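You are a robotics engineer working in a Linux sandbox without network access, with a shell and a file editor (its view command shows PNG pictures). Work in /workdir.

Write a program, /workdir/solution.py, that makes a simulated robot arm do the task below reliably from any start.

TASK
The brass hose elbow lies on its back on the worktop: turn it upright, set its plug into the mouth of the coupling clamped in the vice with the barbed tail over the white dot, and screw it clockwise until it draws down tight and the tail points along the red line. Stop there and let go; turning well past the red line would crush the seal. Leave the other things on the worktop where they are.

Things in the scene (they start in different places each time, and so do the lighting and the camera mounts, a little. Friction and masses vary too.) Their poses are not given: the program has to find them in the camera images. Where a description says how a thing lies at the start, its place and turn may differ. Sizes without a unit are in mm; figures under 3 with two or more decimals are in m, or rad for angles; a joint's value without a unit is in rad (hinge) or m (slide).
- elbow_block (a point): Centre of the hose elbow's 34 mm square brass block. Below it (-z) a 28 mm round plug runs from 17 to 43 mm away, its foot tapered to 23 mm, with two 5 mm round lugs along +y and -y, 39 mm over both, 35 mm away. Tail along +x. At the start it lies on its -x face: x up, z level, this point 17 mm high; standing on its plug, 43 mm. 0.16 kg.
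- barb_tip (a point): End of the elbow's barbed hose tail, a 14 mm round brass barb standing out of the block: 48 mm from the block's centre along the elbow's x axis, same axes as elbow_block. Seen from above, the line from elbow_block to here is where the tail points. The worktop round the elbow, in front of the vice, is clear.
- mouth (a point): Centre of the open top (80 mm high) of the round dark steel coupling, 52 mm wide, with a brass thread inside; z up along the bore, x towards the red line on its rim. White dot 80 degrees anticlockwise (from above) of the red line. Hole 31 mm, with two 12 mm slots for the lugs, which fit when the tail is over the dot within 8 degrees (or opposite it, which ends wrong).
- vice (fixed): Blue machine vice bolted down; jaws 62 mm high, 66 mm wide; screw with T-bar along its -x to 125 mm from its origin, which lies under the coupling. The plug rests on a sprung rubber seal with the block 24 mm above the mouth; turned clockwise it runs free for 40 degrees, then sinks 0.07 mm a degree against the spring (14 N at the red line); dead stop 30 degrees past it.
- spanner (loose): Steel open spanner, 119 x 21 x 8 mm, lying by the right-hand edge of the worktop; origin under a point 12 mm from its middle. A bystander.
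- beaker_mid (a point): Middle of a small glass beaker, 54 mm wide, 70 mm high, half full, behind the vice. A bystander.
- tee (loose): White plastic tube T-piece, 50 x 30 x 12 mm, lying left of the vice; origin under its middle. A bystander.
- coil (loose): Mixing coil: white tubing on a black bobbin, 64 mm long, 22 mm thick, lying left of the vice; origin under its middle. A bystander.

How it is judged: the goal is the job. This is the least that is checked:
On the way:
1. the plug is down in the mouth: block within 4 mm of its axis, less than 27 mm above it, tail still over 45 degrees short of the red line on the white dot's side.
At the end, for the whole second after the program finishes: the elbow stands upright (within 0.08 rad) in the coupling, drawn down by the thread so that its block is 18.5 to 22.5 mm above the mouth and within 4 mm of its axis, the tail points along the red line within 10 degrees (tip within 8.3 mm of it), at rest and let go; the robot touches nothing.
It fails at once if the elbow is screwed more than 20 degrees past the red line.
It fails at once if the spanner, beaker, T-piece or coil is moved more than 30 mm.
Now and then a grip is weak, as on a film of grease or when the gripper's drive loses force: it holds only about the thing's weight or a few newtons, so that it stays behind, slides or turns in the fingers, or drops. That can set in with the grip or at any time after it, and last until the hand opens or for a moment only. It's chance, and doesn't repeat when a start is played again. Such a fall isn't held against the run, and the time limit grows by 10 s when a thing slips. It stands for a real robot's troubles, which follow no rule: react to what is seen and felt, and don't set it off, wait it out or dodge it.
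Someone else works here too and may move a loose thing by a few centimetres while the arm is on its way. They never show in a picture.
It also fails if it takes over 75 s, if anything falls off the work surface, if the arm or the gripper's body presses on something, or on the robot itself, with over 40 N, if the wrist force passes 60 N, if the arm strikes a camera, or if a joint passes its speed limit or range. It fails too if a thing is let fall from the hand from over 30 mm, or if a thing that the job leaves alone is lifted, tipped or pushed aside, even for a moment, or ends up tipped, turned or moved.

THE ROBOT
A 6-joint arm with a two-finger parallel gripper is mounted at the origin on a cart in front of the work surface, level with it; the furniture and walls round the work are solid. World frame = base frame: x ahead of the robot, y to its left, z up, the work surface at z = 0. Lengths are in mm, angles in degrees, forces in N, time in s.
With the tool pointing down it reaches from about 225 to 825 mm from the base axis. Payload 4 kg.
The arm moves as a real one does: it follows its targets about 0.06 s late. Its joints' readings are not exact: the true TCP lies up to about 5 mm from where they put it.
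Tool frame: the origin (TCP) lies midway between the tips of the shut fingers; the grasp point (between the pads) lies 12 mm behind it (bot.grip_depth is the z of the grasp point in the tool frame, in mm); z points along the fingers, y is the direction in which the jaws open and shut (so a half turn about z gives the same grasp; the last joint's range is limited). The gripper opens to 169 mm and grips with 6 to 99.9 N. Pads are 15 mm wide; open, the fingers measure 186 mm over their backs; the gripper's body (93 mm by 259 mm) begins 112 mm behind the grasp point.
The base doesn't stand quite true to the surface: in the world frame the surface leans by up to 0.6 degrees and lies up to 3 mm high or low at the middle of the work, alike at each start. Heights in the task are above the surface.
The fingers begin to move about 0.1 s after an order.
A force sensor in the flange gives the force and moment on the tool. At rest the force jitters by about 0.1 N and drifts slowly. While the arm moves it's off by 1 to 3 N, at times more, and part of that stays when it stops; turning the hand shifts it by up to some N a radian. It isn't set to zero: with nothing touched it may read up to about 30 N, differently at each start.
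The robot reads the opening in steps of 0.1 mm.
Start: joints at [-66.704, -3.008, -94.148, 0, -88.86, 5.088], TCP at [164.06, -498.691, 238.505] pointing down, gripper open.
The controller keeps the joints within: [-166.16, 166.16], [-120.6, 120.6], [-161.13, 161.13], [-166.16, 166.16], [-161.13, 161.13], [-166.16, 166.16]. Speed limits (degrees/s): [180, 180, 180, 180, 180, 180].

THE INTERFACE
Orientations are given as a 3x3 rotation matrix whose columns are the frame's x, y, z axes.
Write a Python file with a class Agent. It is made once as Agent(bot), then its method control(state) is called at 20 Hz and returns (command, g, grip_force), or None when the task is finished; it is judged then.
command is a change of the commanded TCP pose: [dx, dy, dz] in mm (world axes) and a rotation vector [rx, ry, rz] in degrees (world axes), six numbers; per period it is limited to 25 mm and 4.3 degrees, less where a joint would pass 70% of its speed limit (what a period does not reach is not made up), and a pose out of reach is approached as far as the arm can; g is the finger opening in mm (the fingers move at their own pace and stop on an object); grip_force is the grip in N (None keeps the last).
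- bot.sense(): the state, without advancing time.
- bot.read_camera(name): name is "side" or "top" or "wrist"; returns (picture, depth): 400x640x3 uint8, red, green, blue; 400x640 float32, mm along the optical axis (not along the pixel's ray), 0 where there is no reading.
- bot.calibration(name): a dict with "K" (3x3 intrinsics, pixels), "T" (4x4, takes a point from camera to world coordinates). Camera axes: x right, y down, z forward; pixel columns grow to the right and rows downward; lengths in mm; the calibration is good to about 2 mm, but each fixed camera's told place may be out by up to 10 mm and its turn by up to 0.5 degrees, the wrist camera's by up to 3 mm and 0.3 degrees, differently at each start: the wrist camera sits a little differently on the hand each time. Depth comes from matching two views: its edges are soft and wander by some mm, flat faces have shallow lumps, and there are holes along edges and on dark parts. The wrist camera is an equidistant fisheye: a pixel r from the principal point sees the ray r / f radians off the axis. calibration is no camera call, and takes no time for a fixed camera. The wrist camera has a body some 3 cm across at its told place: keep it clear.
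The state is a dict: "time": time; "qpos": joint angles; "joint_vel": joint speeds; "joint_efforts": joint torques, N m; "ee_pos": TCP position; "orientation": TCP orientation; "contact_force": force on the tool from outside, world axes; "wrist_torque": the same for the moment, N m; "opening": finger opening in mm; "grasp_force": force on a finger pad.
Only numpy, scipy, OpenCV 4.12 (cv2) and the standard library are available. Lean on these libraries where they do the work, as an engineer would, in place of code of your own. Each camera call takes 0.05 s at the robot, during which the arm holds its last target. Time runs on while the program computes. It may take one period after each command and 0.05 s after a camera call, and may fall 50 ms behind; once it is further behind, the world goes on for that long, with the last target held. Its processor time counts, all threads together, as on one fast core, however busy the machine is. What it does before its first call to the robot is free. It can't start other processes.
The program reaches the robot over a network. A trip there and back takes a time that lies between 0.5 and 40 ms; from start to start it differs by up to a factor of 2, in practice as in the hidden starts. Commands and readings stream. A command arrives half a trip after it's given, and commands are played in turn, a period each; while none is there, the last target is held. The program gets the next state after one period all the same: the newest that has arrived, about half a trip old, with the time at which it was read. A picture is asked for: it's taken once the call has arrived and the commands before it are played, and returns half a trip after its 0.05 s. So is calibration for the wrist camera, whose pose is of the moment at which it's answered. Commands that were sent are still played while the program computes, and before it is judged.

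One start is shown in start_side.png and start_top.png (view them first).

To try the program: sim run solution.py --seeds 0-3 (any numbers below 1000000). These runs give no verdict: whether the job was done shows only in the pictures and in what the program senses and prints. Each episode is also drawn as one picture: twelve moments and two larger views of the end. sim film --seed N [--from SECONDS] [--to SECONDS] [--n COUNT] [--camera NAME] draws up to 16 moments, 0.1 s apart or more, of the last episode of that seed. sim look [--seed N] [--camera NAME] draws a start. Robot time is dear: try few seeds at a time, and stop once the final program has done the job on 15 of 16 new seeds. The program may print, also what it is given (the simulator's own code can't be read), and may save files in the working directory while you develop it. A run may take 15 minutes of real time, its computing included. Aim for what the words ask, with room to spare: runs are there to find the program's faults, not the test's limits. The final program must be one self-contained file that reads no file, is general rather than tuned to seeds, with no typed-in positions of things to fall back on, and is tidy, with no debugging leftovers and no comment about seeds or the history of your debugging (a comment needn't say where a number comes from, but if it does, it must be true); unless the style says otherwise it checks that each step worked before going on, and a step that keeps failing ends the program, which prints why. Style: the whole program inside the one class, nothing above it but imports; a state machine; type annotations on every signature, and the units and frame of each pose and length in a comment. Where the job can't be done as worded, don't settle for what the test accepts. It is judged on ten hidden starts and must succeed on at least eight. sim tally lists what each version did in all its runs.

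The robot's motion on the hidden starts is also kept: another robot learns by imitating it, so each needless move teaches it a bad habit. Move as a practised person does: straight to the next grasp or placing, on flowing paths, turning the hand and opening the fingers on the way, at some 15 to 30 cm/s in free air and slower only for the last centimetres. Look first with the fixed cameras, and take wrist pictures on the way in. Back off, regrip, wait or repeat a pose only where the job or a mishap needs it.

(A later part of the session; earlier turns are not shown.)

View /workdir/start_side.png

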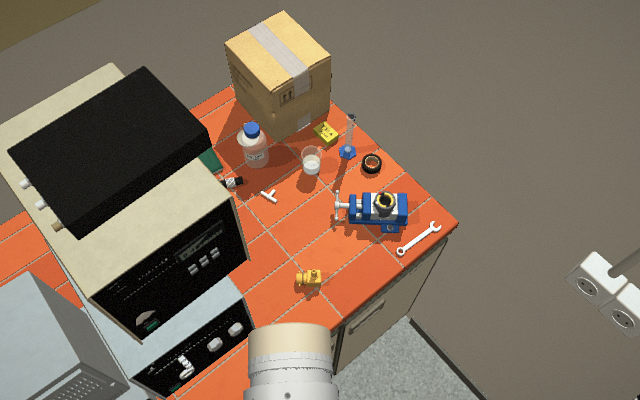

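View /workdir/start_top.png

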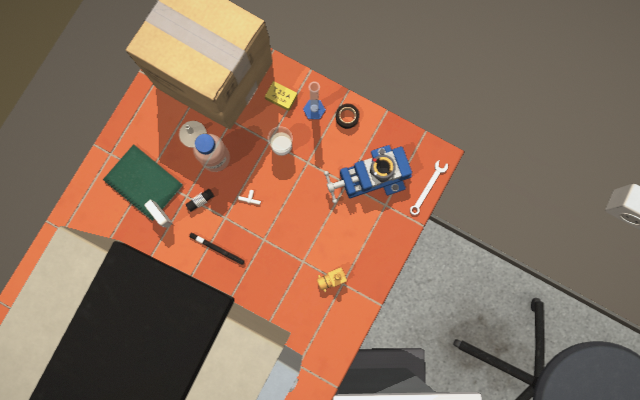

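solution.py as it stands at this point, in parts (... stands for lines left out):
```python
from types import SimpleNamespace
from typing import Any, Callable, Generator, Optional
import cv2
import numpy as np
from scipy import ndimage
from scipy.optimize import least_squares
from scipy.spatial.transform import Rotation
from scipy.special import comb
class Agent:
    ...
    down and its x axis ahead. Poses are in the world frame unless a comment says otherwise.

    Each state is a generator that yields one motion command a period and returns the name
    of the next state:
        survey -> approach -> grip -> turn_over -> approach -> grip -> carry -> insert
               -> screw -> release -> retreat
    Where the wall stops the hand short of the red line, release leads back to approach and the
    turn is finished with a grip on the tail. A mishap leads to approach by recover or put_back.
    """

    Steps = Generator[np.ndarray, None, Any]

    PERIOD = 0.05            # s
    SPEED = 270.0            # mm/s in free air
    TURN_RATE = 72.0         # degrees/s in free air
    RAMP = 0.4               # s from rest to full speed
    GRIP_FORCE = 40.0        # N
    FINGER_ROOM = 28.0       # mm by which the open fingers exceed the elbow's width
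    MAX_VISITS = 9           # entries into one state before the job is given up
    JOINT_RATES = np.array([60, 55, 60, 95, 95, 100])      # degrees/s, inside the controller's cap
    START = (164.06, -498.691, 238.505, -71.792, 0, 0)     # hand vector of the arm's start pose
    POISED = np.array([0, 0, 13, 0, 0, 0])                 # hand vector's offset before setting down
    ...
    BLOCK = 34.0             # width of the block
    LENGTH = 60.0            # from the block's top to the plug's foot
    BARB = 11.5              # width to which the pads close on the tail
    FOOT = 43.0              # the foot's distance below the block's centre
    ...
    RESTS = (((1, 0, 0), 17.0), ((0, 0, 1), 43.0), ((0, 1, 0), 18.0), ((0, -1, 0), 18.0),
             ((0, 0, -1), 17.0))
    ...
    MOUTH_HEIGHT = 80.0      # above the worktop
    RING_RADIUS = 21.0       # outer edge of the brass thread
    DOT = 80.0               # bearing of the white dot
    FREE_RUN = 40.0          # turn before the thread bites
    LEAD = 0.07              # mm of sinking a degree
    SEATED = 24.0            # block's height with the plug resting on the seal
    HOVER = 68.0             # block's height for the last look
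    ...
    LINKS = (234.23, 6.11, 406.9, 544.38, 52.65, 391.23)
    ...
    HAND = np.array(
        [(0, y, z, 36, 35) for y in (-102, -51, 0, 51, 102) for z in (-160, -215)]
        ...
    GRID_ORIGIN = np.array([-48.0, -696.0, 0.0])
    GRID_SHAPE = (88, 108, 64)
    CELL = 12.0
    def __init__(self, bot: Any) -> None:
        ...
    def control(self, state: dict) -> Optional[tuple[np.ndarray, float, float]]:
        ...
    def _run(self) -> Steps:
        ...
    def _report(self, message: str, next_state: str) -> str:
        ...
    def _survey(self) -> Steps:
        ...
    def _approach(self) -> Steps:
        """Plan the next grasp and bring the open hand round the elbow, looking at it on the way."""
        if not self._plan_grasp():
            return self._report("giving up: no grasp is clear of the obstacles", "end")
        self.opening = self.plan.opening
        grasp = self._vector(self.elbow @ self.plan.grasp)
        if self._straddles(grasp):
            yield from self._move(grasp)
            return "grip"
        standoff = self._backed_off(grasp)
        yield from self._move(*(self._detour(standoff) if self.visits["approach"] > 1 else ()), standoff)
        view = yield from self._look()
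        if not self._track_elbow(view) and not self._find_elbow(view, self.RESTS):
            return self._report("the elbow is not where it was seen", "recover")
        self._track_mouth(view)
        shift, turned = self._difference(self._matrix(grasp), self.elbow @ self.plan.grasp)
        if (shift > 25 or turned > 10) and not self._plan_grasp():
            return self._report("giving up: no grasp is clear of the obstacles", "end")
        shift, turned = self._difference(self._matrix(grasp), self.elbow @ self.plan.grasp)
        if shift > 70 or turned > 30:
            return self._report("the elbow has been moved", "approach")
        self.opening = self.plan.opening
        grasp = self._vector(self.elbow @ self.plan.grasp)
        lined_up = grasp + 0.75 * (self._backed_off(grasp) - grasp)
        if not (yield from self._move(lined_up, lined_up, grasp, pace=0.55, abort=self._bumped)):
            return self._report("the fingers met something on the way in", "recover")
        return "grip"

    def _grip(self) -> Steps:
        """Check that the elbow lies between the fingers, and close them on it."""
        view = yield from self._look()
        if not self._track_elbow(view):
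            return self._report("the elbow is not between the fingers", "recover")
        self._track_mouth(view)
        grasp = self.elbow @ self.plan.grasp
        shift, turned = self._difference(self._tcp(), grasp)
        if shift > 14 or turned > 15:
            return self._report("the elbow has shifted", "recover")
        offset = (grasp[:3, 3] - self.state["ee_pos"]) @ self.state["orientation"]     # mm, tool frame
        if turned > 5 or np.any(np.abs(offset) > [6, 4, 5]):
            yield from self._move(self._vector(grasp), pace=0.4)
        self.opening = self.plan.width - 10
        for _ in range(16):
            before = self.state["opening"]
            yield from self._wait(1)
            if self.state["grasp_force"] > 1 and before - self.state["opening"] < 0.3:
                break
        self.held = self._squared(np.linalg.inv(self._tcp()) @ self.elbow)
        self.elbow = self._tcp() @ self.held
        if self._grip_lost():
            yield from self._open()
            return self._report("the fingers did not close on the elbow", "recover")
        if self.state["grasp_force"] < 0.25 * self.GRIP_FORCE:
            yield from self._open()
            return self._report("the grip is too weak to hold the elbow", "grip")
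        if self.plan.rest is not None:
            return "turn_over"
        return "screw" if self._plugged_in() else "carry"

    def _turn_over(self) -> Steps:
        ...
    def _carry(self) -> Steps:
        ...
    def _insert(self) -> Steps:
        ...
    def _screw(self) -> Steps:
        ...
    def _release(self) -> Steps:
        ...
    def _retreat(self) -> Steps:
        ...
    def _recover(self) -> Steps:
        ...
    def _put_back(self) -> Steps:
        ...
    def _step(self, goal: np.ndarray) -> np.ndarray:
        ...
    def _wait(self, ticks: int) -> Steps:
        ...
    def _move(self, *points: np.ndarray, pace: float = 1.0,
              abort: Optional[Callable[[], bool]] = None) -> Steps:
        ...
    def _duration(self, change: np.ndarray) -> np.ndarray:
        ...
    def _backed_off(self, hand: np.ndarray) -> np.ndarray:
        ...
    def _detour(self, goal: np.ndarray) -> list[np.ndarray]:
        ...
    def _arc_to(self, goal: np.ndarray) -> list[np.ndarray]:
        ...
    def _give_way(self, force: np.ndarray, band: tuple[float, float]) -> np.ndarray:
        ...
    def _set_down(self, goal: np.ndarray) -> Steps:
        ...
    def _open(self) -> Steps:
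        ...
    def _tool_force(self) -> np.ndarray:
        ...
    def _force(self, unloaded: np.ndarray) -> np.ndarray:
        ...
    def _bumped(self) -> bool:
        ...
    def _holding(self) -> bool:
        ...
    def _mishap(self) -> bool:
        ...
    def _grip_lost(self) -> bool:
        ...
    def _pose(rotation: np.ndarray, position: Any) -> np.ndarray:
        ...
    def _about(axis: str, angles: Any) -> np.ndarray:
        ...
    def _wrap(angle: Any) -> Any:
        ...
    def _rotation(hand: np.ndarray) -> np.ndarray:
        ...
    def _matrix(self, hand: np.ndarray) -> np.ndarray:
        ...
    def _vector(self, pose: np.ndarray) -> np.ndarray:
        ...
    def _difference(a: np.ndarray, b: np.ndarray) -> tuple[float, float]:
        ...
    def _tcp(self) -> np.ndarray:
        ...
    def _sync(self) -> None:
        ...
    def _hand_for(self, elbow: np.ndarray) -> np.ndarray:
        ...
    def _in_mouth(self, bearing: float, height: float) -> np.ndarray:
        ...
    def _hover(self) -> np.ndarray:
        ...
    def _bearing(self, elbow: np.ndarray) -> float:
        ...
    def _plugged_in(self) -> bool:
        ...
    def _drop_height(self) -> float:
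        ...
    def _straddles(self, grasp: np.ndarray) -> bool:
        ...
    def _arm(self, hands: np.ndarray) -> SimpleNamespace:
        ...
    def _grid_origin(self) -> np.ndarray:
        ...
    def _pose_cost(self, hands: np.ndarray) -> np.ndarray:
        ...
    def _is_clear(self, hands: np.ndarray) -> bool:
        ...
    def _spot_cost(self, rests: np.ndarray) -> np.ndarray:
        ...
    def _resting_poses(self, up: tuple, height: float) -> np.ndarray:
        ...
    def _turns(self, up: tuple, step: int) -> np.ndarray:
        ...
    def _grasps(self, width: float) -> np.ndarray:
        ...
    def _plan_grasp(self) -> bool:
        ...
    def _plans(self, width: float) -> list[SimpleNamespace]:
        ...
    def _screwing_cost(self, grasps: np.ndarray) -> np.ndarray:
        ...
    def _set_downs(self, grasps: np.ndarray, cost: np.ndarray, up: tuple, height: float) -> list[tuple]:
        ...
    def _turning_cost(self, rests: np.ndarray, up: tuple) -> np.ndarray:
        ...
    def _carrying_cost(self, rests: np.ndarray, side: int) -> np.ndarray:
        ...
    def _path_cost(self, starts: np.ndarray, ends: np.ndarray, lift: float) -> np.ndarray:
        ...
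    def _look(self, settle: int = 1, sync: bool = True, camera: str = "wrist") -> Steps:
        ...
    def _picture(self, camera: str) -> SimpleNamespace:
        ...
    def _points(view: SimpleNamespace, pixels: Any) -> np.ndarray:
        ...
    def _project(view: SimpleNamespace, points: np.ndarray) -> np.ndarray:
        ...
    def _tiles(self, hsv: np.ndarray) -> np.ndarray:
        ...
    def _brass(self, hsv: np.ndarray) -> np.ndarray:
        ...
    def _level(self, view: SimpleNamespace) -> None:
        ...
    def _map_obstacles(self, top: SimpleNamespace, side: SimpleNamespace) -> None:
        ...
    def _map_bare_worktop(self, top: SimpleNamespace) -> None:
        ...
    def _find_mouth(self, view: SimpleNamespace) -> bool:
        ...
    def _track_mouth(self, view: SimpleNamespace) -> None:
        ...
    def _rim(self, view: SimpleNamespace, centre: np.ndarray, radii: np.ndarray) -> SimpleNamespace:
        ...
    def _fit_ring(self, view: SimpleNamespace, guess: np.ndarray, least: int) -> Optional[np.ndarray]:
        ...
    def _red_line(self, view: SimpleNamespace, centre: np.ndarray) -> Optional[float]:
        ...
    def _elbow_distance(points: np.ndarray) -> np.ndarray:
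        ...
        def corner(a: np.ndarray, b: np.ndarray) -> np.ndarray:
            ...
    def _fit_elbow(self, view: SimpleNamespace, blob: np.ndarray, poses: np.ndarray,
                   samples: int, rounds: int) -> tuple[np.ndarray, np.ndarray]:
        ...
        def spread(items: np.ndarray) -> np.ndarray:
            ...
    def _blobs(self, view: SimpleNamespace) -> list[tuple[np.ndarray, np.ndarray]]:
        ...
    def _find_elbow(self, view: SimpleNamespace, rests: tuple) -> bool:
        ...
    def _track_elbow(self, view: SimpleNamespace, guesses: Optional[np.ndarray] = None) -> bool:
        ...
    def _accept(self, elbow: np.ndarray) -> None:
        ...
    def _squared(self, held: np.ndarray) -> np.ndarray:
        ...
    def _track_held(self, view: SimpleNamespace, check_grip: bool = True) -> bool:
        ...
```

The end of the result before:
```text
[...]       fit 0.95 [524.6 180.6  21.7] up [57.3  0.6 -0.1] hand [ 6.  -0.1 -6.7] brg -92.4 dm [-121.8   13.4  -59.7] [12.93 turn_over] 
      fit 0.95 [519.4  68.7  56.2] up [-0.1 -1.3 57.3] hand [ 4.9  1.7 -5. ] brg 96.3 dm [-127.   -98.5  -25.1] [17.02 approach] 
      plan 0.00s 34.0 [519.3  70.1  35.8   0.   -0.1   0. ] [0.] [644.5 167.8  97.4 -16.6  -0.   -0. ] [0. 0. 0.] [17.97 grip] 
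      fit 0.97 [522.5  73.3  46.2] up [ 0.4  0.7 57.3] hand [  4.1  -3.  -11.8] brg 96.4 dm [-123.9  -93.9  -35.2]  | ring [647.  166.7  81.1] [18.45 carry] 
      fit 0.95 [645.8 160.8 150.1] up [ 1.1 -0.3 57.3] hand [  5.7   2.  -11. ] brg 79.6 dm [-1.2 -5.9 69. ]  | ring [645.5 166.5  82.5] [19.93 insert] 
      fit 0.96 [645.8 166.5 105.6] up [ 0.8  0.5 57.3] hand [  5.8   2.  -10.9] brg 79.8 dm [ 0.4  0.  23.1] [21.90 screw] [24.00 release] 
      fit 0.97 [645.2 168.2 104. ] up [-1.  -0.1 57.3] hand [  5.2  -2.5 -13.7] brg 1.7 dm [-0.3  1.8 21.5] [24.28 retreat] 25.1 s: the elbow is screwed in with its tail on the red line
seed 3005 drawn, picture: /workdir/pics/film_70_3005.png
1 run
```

```bash
cd /workdir && python3 -c "
import pickle,cv2,numpy as np
I=[pickle.load(open('data/r3860_1846_%02d.pic'%i,'rb'))['image'][100:330,170:470,::-1] for i in (4,5,6)]
cv2.imwrite('a.png',cv2.resize(np.hstack(I),None,fx=2,fy=2))"; cp $(sim film --seed 3005 --from 3.8 --to 13 --n 16 --camera side | tail -1 | awk '{print $NF}') b.png
```

View /workdir/a.png

View /workdir/b.png

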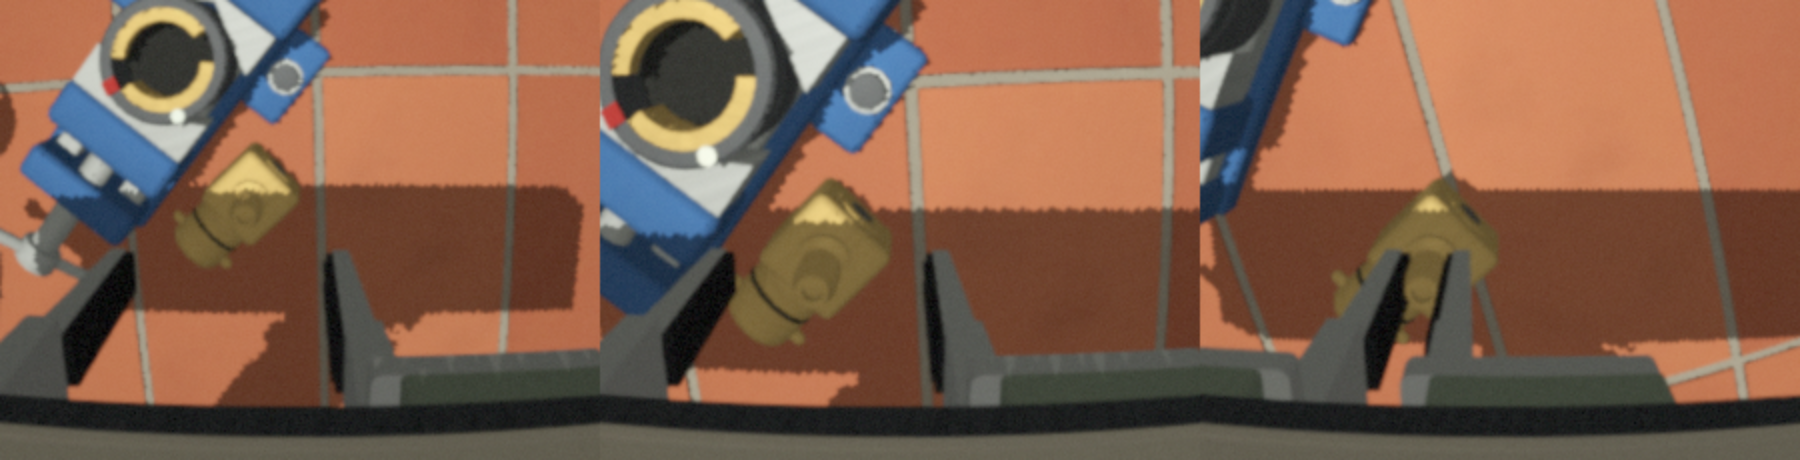

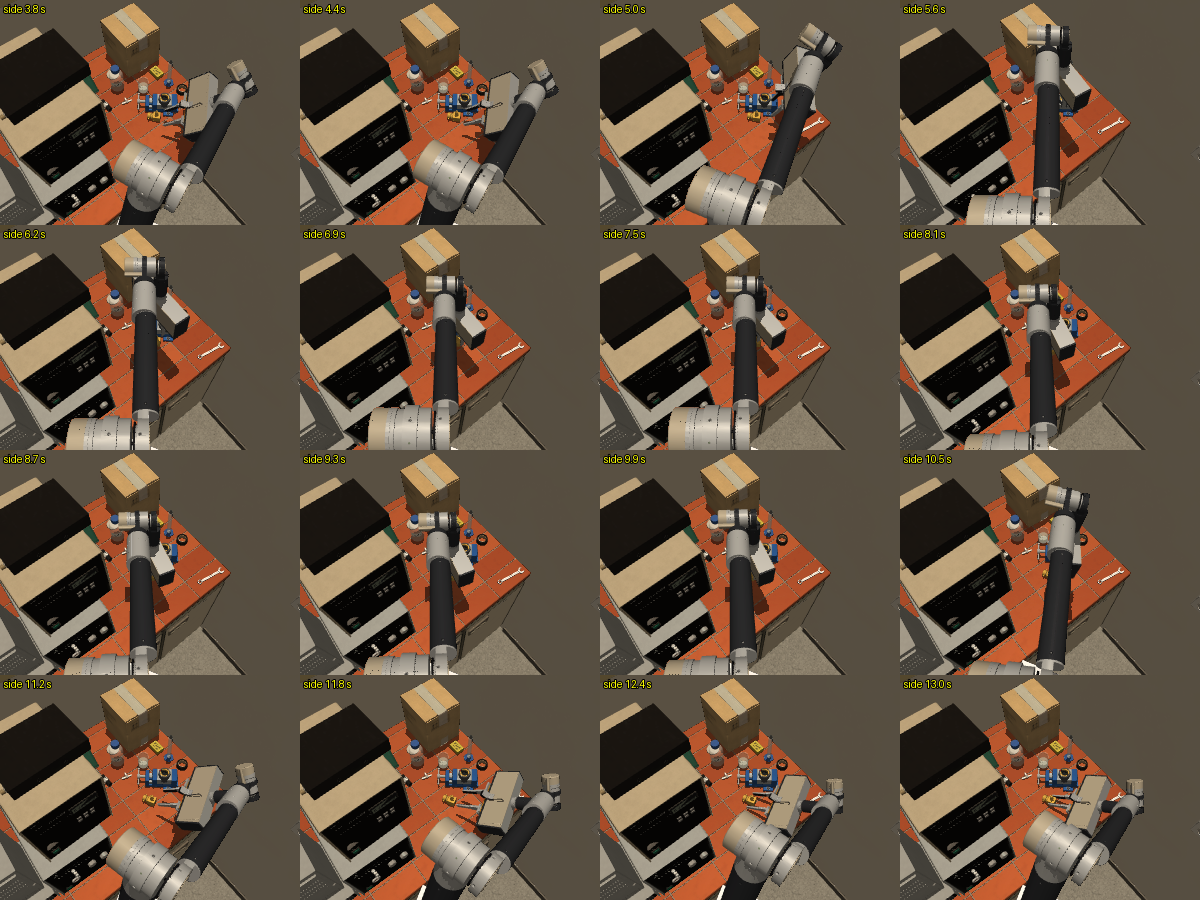

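```bash
cd /workdir && python3 - <<'E'
s=open('solution.py').read()
old='''            view = yield from self._look()
            if not self._track_held(view):
                return self._report("the elbow has slipped", "recover")
            goal = self._hand_for(self.plan.rest)
'''
new='''            if self.plan.width < self.BLOCK / 2:
                # Shut on the barb, the fingers hide the elbow from the wrist camera.
                yield from self._wait(1)
                in_hand = not self._grip_lost()
            else:
                in_hand = self._track_held((yield from self._look()))
            if not in_hand:
                return self._report("the elbow has slipped", "recover")
            goal = self._hand_for(self.plan.rest)
'''
assert s.count(old)==1
s=s.replace(old,new)
old='''    turn is finished with a grip on the tail. A mishap leads to approach by recover or put_back.
'''
new='''    turn is finished with a grip on the tail. An elbow that lies too near the vice is first moved
    into the open by its tail. A mishap leads to approach by recover or put_back.
'''
assert old in s
s=s.replace(old,new)
open('solution.py','w').write(s)
E
sim run solution.py --seeds 3005 | grep -v drawn; sim run solution.py --seeds 4000-4007 | grep -v drawn; sim tally | tail -1
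```

```text
seed 3005: ran (26.39 s, 0.67 s of it while the program computed)
  peaks (forces smoothed over 0.04 s; joint_speed as a share of its limit): {'wrist_N': 10.89, 'joint_speed': 0.36}; upsets: ['elbow was moved 35 mm at 3.2 s']
  printed:
    3.9 s: the elbow has been moved
    25.1 s: the elbow is screwed in with its tail on the red line
1 run
seed 4000: ran (17.64 s, 0.34 s of it while the program computed)
  peaks (forces smoothed over 0.04 s; joint_speed as a share of its limit): {'wrist_N': 11.98, 'joint_speed': 0.6}; upsets: ['elbow was moved 28 mm at 2.7 s']
  printed:
    16.3 s: the elbow is screwed in with its tail on the red line
seed 4001: ran (17.64 s, 0.34 s of it while the program computed)
  peaks (forces smoothed over 0.04 s; joint_speed as a share of its limit): {'wrist_N': 5.76, 'joint_speed': 0.55}
  printed:
    16.3 s: the elbow is screwed in with its tail on the red line
seed 4002: ran (22.72 s, 0.46 s of it while the program computed)
  peaks (forces smoothed over 0.04 s; joint_speed as a share of its limit): {'wrist_N': 11.53, 'joint_speed': 0.45}; upsets: ['elbow was moved 17 mm at 2.7 s']
  printed:
    11.3 s: the elbow has slipped
    21.4 s: the elbow is screwed in with its tail on the red line
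seed 4003: ran (18.22 s, 0.36 s of it while the program computed)
  peaks (forces smoothed over 0.04 s; joint_speed as a share of its limit): {'wrist_N': 11.68, 'joint_speed': 0.58}
  printed:
    16.9 s: the elbow is screwed in with its tail on the red line
seed 4004: ran (17.99 s, 0.45 s of it while the program computed)
  peaks (forces smoothed over 0.04 s; joint_speed as a share of its limit): {'wrist_N': 11.84, 'joint_speed': 0.49}; upsets: ['elbow was moved 32 mm at 2.5 s']
  printed:
    16.7 s: the elbow is screwed in with its tail on the red line
seed 4005: ran (21.21 s, 0.46 s of it while the program computed)
  peaks (forces smoothed over 0.04 s; joint_speed as a share of its limit): {'wrist_N': 10.51, 'joint_speed': 0.63}
  printed:
    5.7 s: the elbow has slipped
    19.9 s: the elbow is screwed in with its tail on the red line
seed 4006: ran (21.63 s, 0.35 s of it while the program computed)
  peaks (forces smoothed over 0.04 s; joint_speed as a share of its limit): {'wrist_N': 10.81, 'joint_speed': 0.57}
  printed:
    10.1 s: the elbow has slipped
    20.3 s: the elbow is screwed in with its tail on the red line
seed 4007: ran (17.67 s, 0.48 s of it while the program computed)
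  peaks (forces smoothed over 0.04 s; joint_speed as a share of its limit): {'wrist_N': 9.99, 'joint_speed': 0.55}; upsets: ['elbow was moved 26 mm at 2.4 s']
  printed:
    16.4 s: the elbow is screwed in with its tail on the red line
8 run
version 23, solution.py as it stands: 9 runs, on seeds 3005,4000-4007; peak wrist force 12 N, highest fall 0 mm, largest shift of a thing to be left alone 0 mm
```

```bash
cd /workdir && sim run solution.py --seeds 4008-4015 | grep -v drawn; sim tally | tail -1; cat ends.py
```

```text
seed 4008: ran (18.67 s, 0.49 s of it while the program computed)
  peaks (forces smoothed over 0.04 s; joint_speed as a share of its limit): {'wrist_N': 11.44, 'joint_speed': 0.58}; upsets: ['elbow was moved 23 mm at 2.9 s']
  printed:
    17.4 s: the elbow is screwed in with its tail on the red line
seed 4009: ran (18.04 s, 0.36 s of it while the program computed)
  peaks (forces smoothed over 0.04 s; joint_speed as a share of its limit): {'wrist_N': 11.56, 'joint_speed': 0.51}
  printed:
    16.7 s: the elbow is screwed in with its tail on the red line
seed 4010: ran (18.75 s, 0.49 s of it while the program computed)
  peaks (forces smoothed over 0.04 s; joint_speed as a share of its limit): {'wrist_N': 13.48, 'joint_speed': 0.57}; upsets: ['elbow was moved 19 mm at 2.7 s']
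  printed:
    17.4 s: the elbow is screwed in with its tail on the red line
seed 4011: ran (18.73 s, 0.37 s of it while the program computed)
  peaks (forces smoothed over 0.04 s; joint_speed as a share of its limit): {'wrist_N': 4.47, 'joint_speed': 0.62}; upsets: ['elbow was moved 21 mm at 2.7 s']
  printed:
    17.4 s: the elbow is screwed in with its tail on the red line
seed 4012: ran (18.93 s, 0.34 s of it while the program computed)
  peaks (forces smoothed over 0.04 s; joint_speed as a share of its limit): {'wrist_N': 13.89, 'joint_speed': 0.56}
  printed:
    17.6 s: the elbow is screwed in with its tail on the red line
seed 4013: ran (22.3 s, 0.47 s of it while the program computed)
  peaks (forces smoothed over 0.04 s; joint_speed as a share of its limit): {'wrist_N': 8.21, 'joint_speed': 0.55}
  printed:
    5.6 s: the elbow has slipped
    17.7 s: the elbow is not yet screwed home
    21.0 s: the elbow is screwed in with its tail on the red line
seed 4014: ran (18.96 s, 0.47 s of it while the program computed)
  peaks (forces smoothed over 0.04 s; joint_speed as a share of its limit): {'wrist_N': 11.5, 'joint_speed': 0.56}; upsets: ['elbow was moved 34 mm at 3.0 s']
  printed:
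    17.6 s: the elbow is screwed in with its tail on the red line
seed 4015: ran (18.1 s, 0.36 s of it while the program computed)
  peaks (forces smoothed over 0.04 s; joint_speed as a share of its limit): {'wrist_N': 13.32, 'joint_speed': 0.55}
  printed:
    16.8 s: the elbow is screwed in with its tail on the red line
8 run
version 23, solution.py as it stands: 17 runs, on seeds 3005,4000-4015; peak wrist force 14 N, highest fall 0 mm, largest shift of a thing to be left alone 0 mm
import cv2,numpy as np,re,sys
F=re.findall(r'seed (\d+) drawn, picture: (\S+)',open(sys.argv[1]).read());A=[];B=[]
for s,f in F:
    I=cv2.imread(f);w=I[675:,:600];t=cv2.resize(w[150:300,205:355],None,fx=3,fy=3,interpolation=cv2.INTER_CUBIC);cv2.putText(t,s,(4,20),0,.7,(255,255,255),2);A.append(t)
    a,b=I[20:180,70:250],I[470:630,970:1150];t=cv2.resize(np.hstack([a,b]),None,fx=1.35,fy=1.35,interpolation=cv2.INTER_CUBIC);cv2.putText(t,s,(4,20),0,.7,(255,255,255),2);B.append(t)
g=lambda L:np.vstack([np.hstack(L[i:i+4]) for i in range(0,len(L),4)])
cv2.imwrite('a.png',g(A));cv2.imwrite('b.png',g(B))
```

```bash
cd /workdir && for s in $(seq 4000 4015); do echo "seed $s drawn, picture: $(ls -t pics/film_*_$s.png | head -1)"; done > f.txt; python3 ends.py f.txt; cp a.png e.png
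python3 - <<'E'
import subprocess,cv2,numpy as np
def fr(s,a,b,n,c):
    return cv2.imread(subprocess.run(f'sim film --seed {s} --from {a} --to {b} --n {n} --camera {c}',shell=True,capture_output=True,text=True).stdout.split()[-1])
cv2.imwrite('b.png',np.vstack([fr(4002,9.5,16,16,'wrist'),fr(4006,8.8,15,16,'wrist')]))
E
```

View /workdir/e.png

View /workdir/b.png

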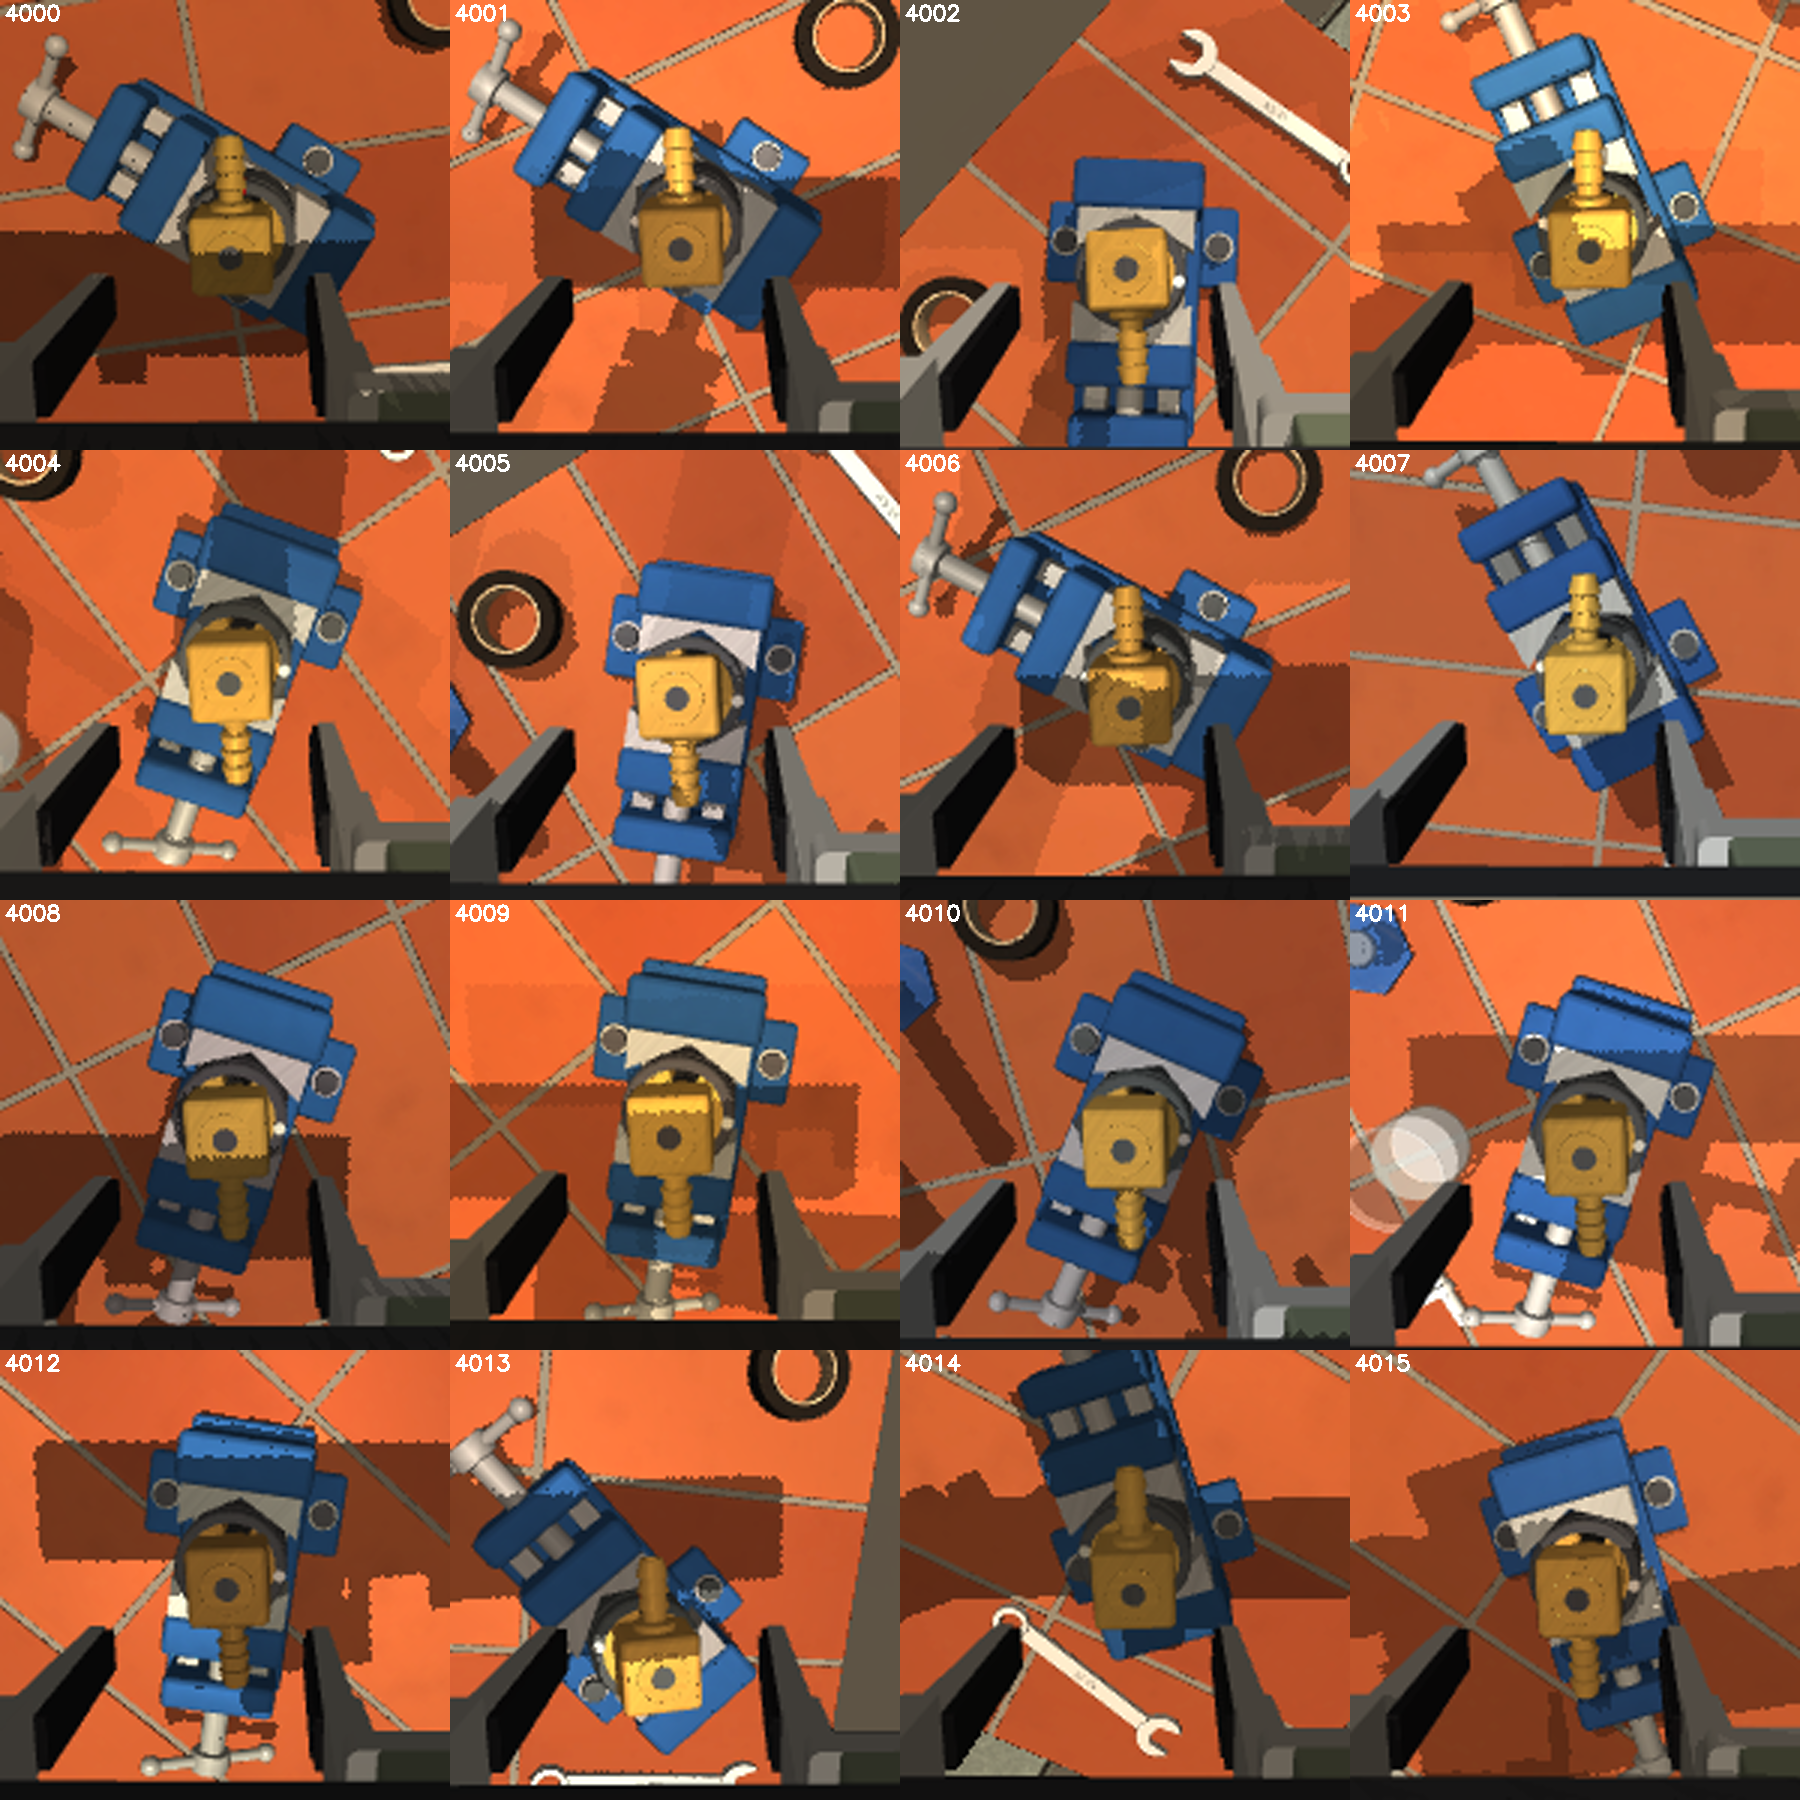

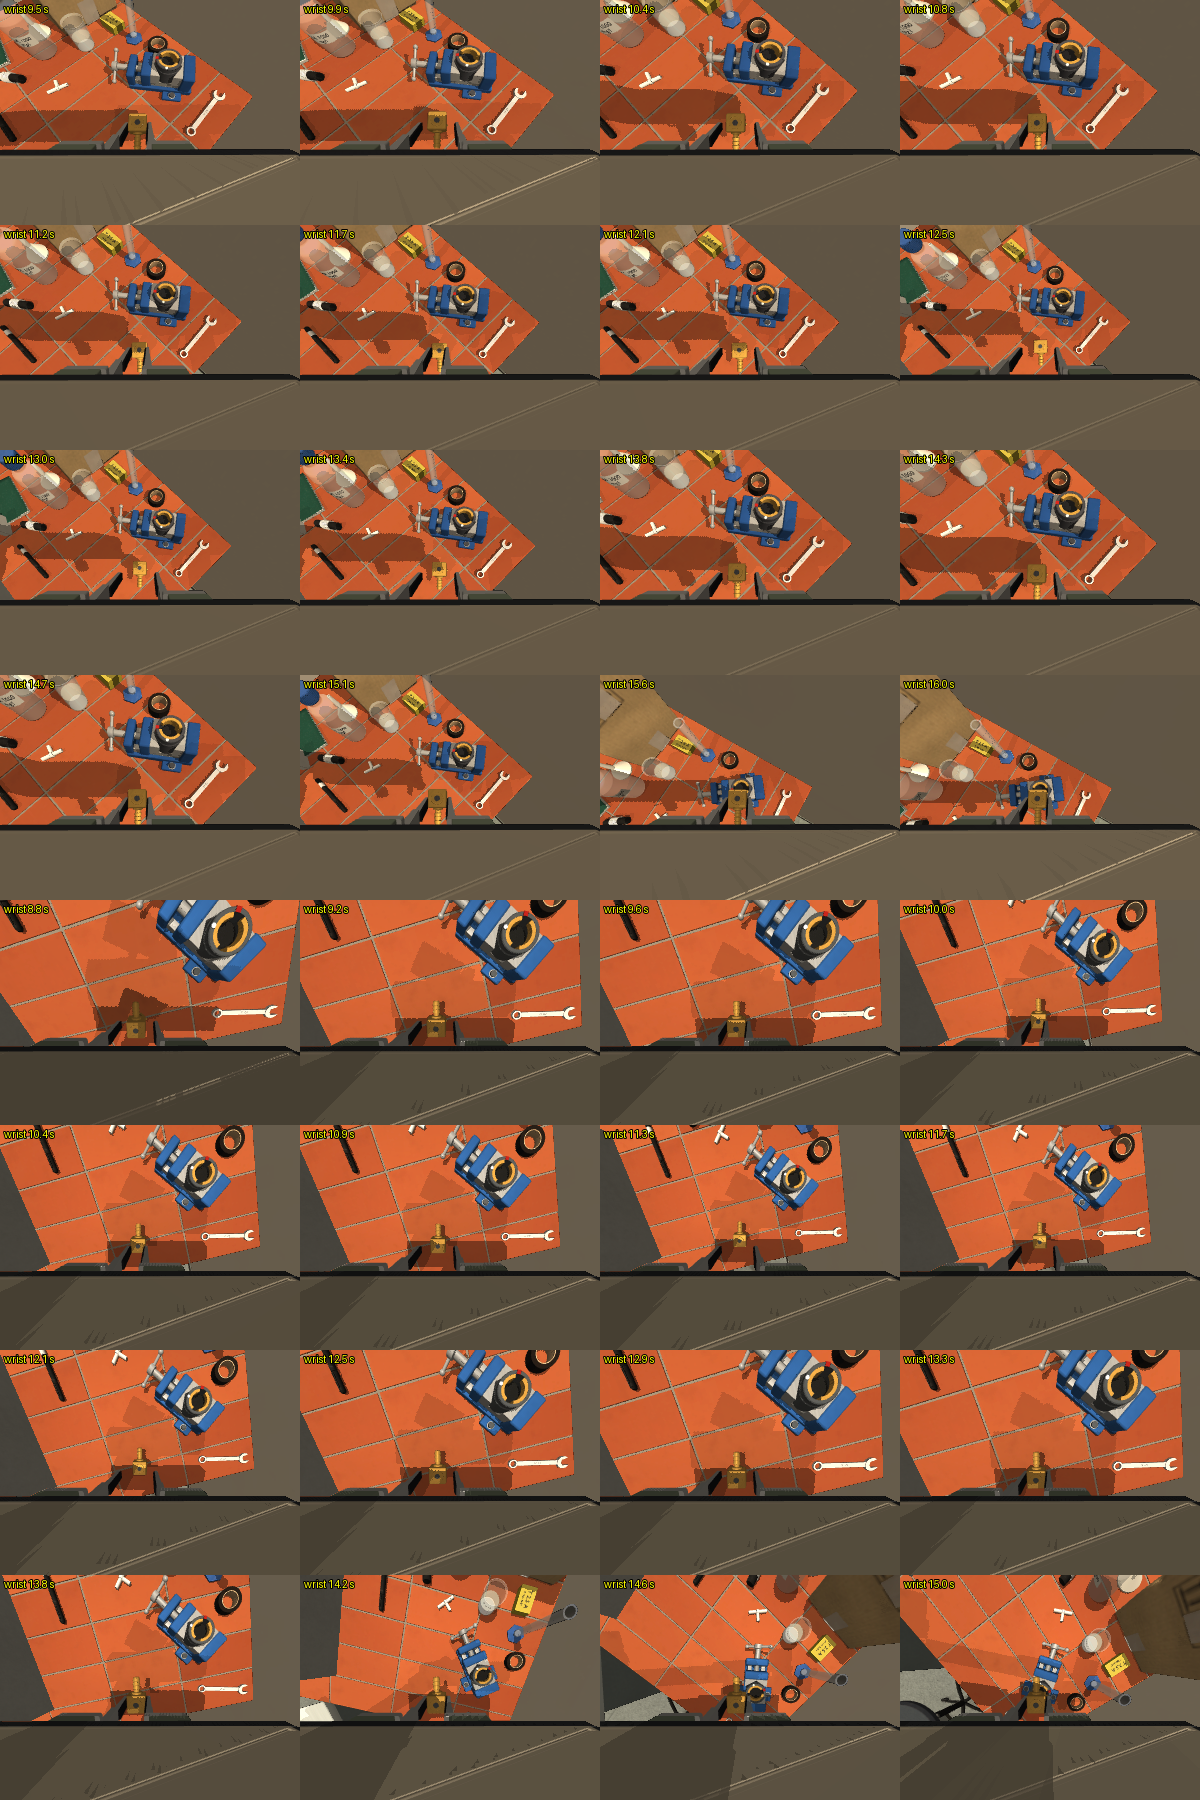

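```bash
cd /workdir && python3 - <<'E'
import ast,re
s=open('solution.py').read();t=ast.parse(s)
print([type(n).__name__ for n in t.body])
for f in ast.walk(t):
    if isinstance(f,ast.FunctionDef):
        if f.returns is None or any(a.annotation is None and a.arg!='self' for a in f.args.args):print('unannotated',f.name)
        if s.count(f.name)<2 and f.name not in('control','__init__'):print('unused',f.name)
print(max(map(len,s.splitlines())),len(s.splitlines()),re.findall(r'(?i)seed|debug|\bopen\(',s))
E
mkdir -p dev && for f in *.py *.txt a.png b.png e.png data; do [ $f = solution.py ] || mv $f dev/; done; rm -rf __pycache__; ls; sim tally | tail -5
```

```text
['ImportFrom', 'ImportFrom', 'Import', 'Import', 'ImportFrom', 'ImportFrom', 'ImportFrom', 'ImportFrom', 'ClassDef']
111 1112 []
dev
pics
solution.py
start_side.png
start_top.png
version 19, solution.py: 16 runs, on seeds 2000-2015; peak wrist force 16 N, highest fall 0 mm, largest shift of a thing to be left alone 2 mm
version 20, solution.py: 9 runs, on seeds 2004,3000-3007; peak wrist force 14 N, highest fall 0 mm, largest shift of a thing to be left alone 0 mm
version 21, dbg.py: 2 runs, on seeds 4,3005; peak wrist force 6 N, highest fall 0 mm, largest shift of a thing to be left alone 0 mm
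version 22, dbg.py: 1 runs, on seeds 3005; peak wrist force 5 N, highest fall 0 mm, largest shift of a thing to be left alone 0 mm
version 23, solution.py as it stands: 17 runs, on seeds 3005,4000-4015; peak wrist force 14 N, highest fall 0 mm, largest shift of a thing to be left alone 0 mm
```

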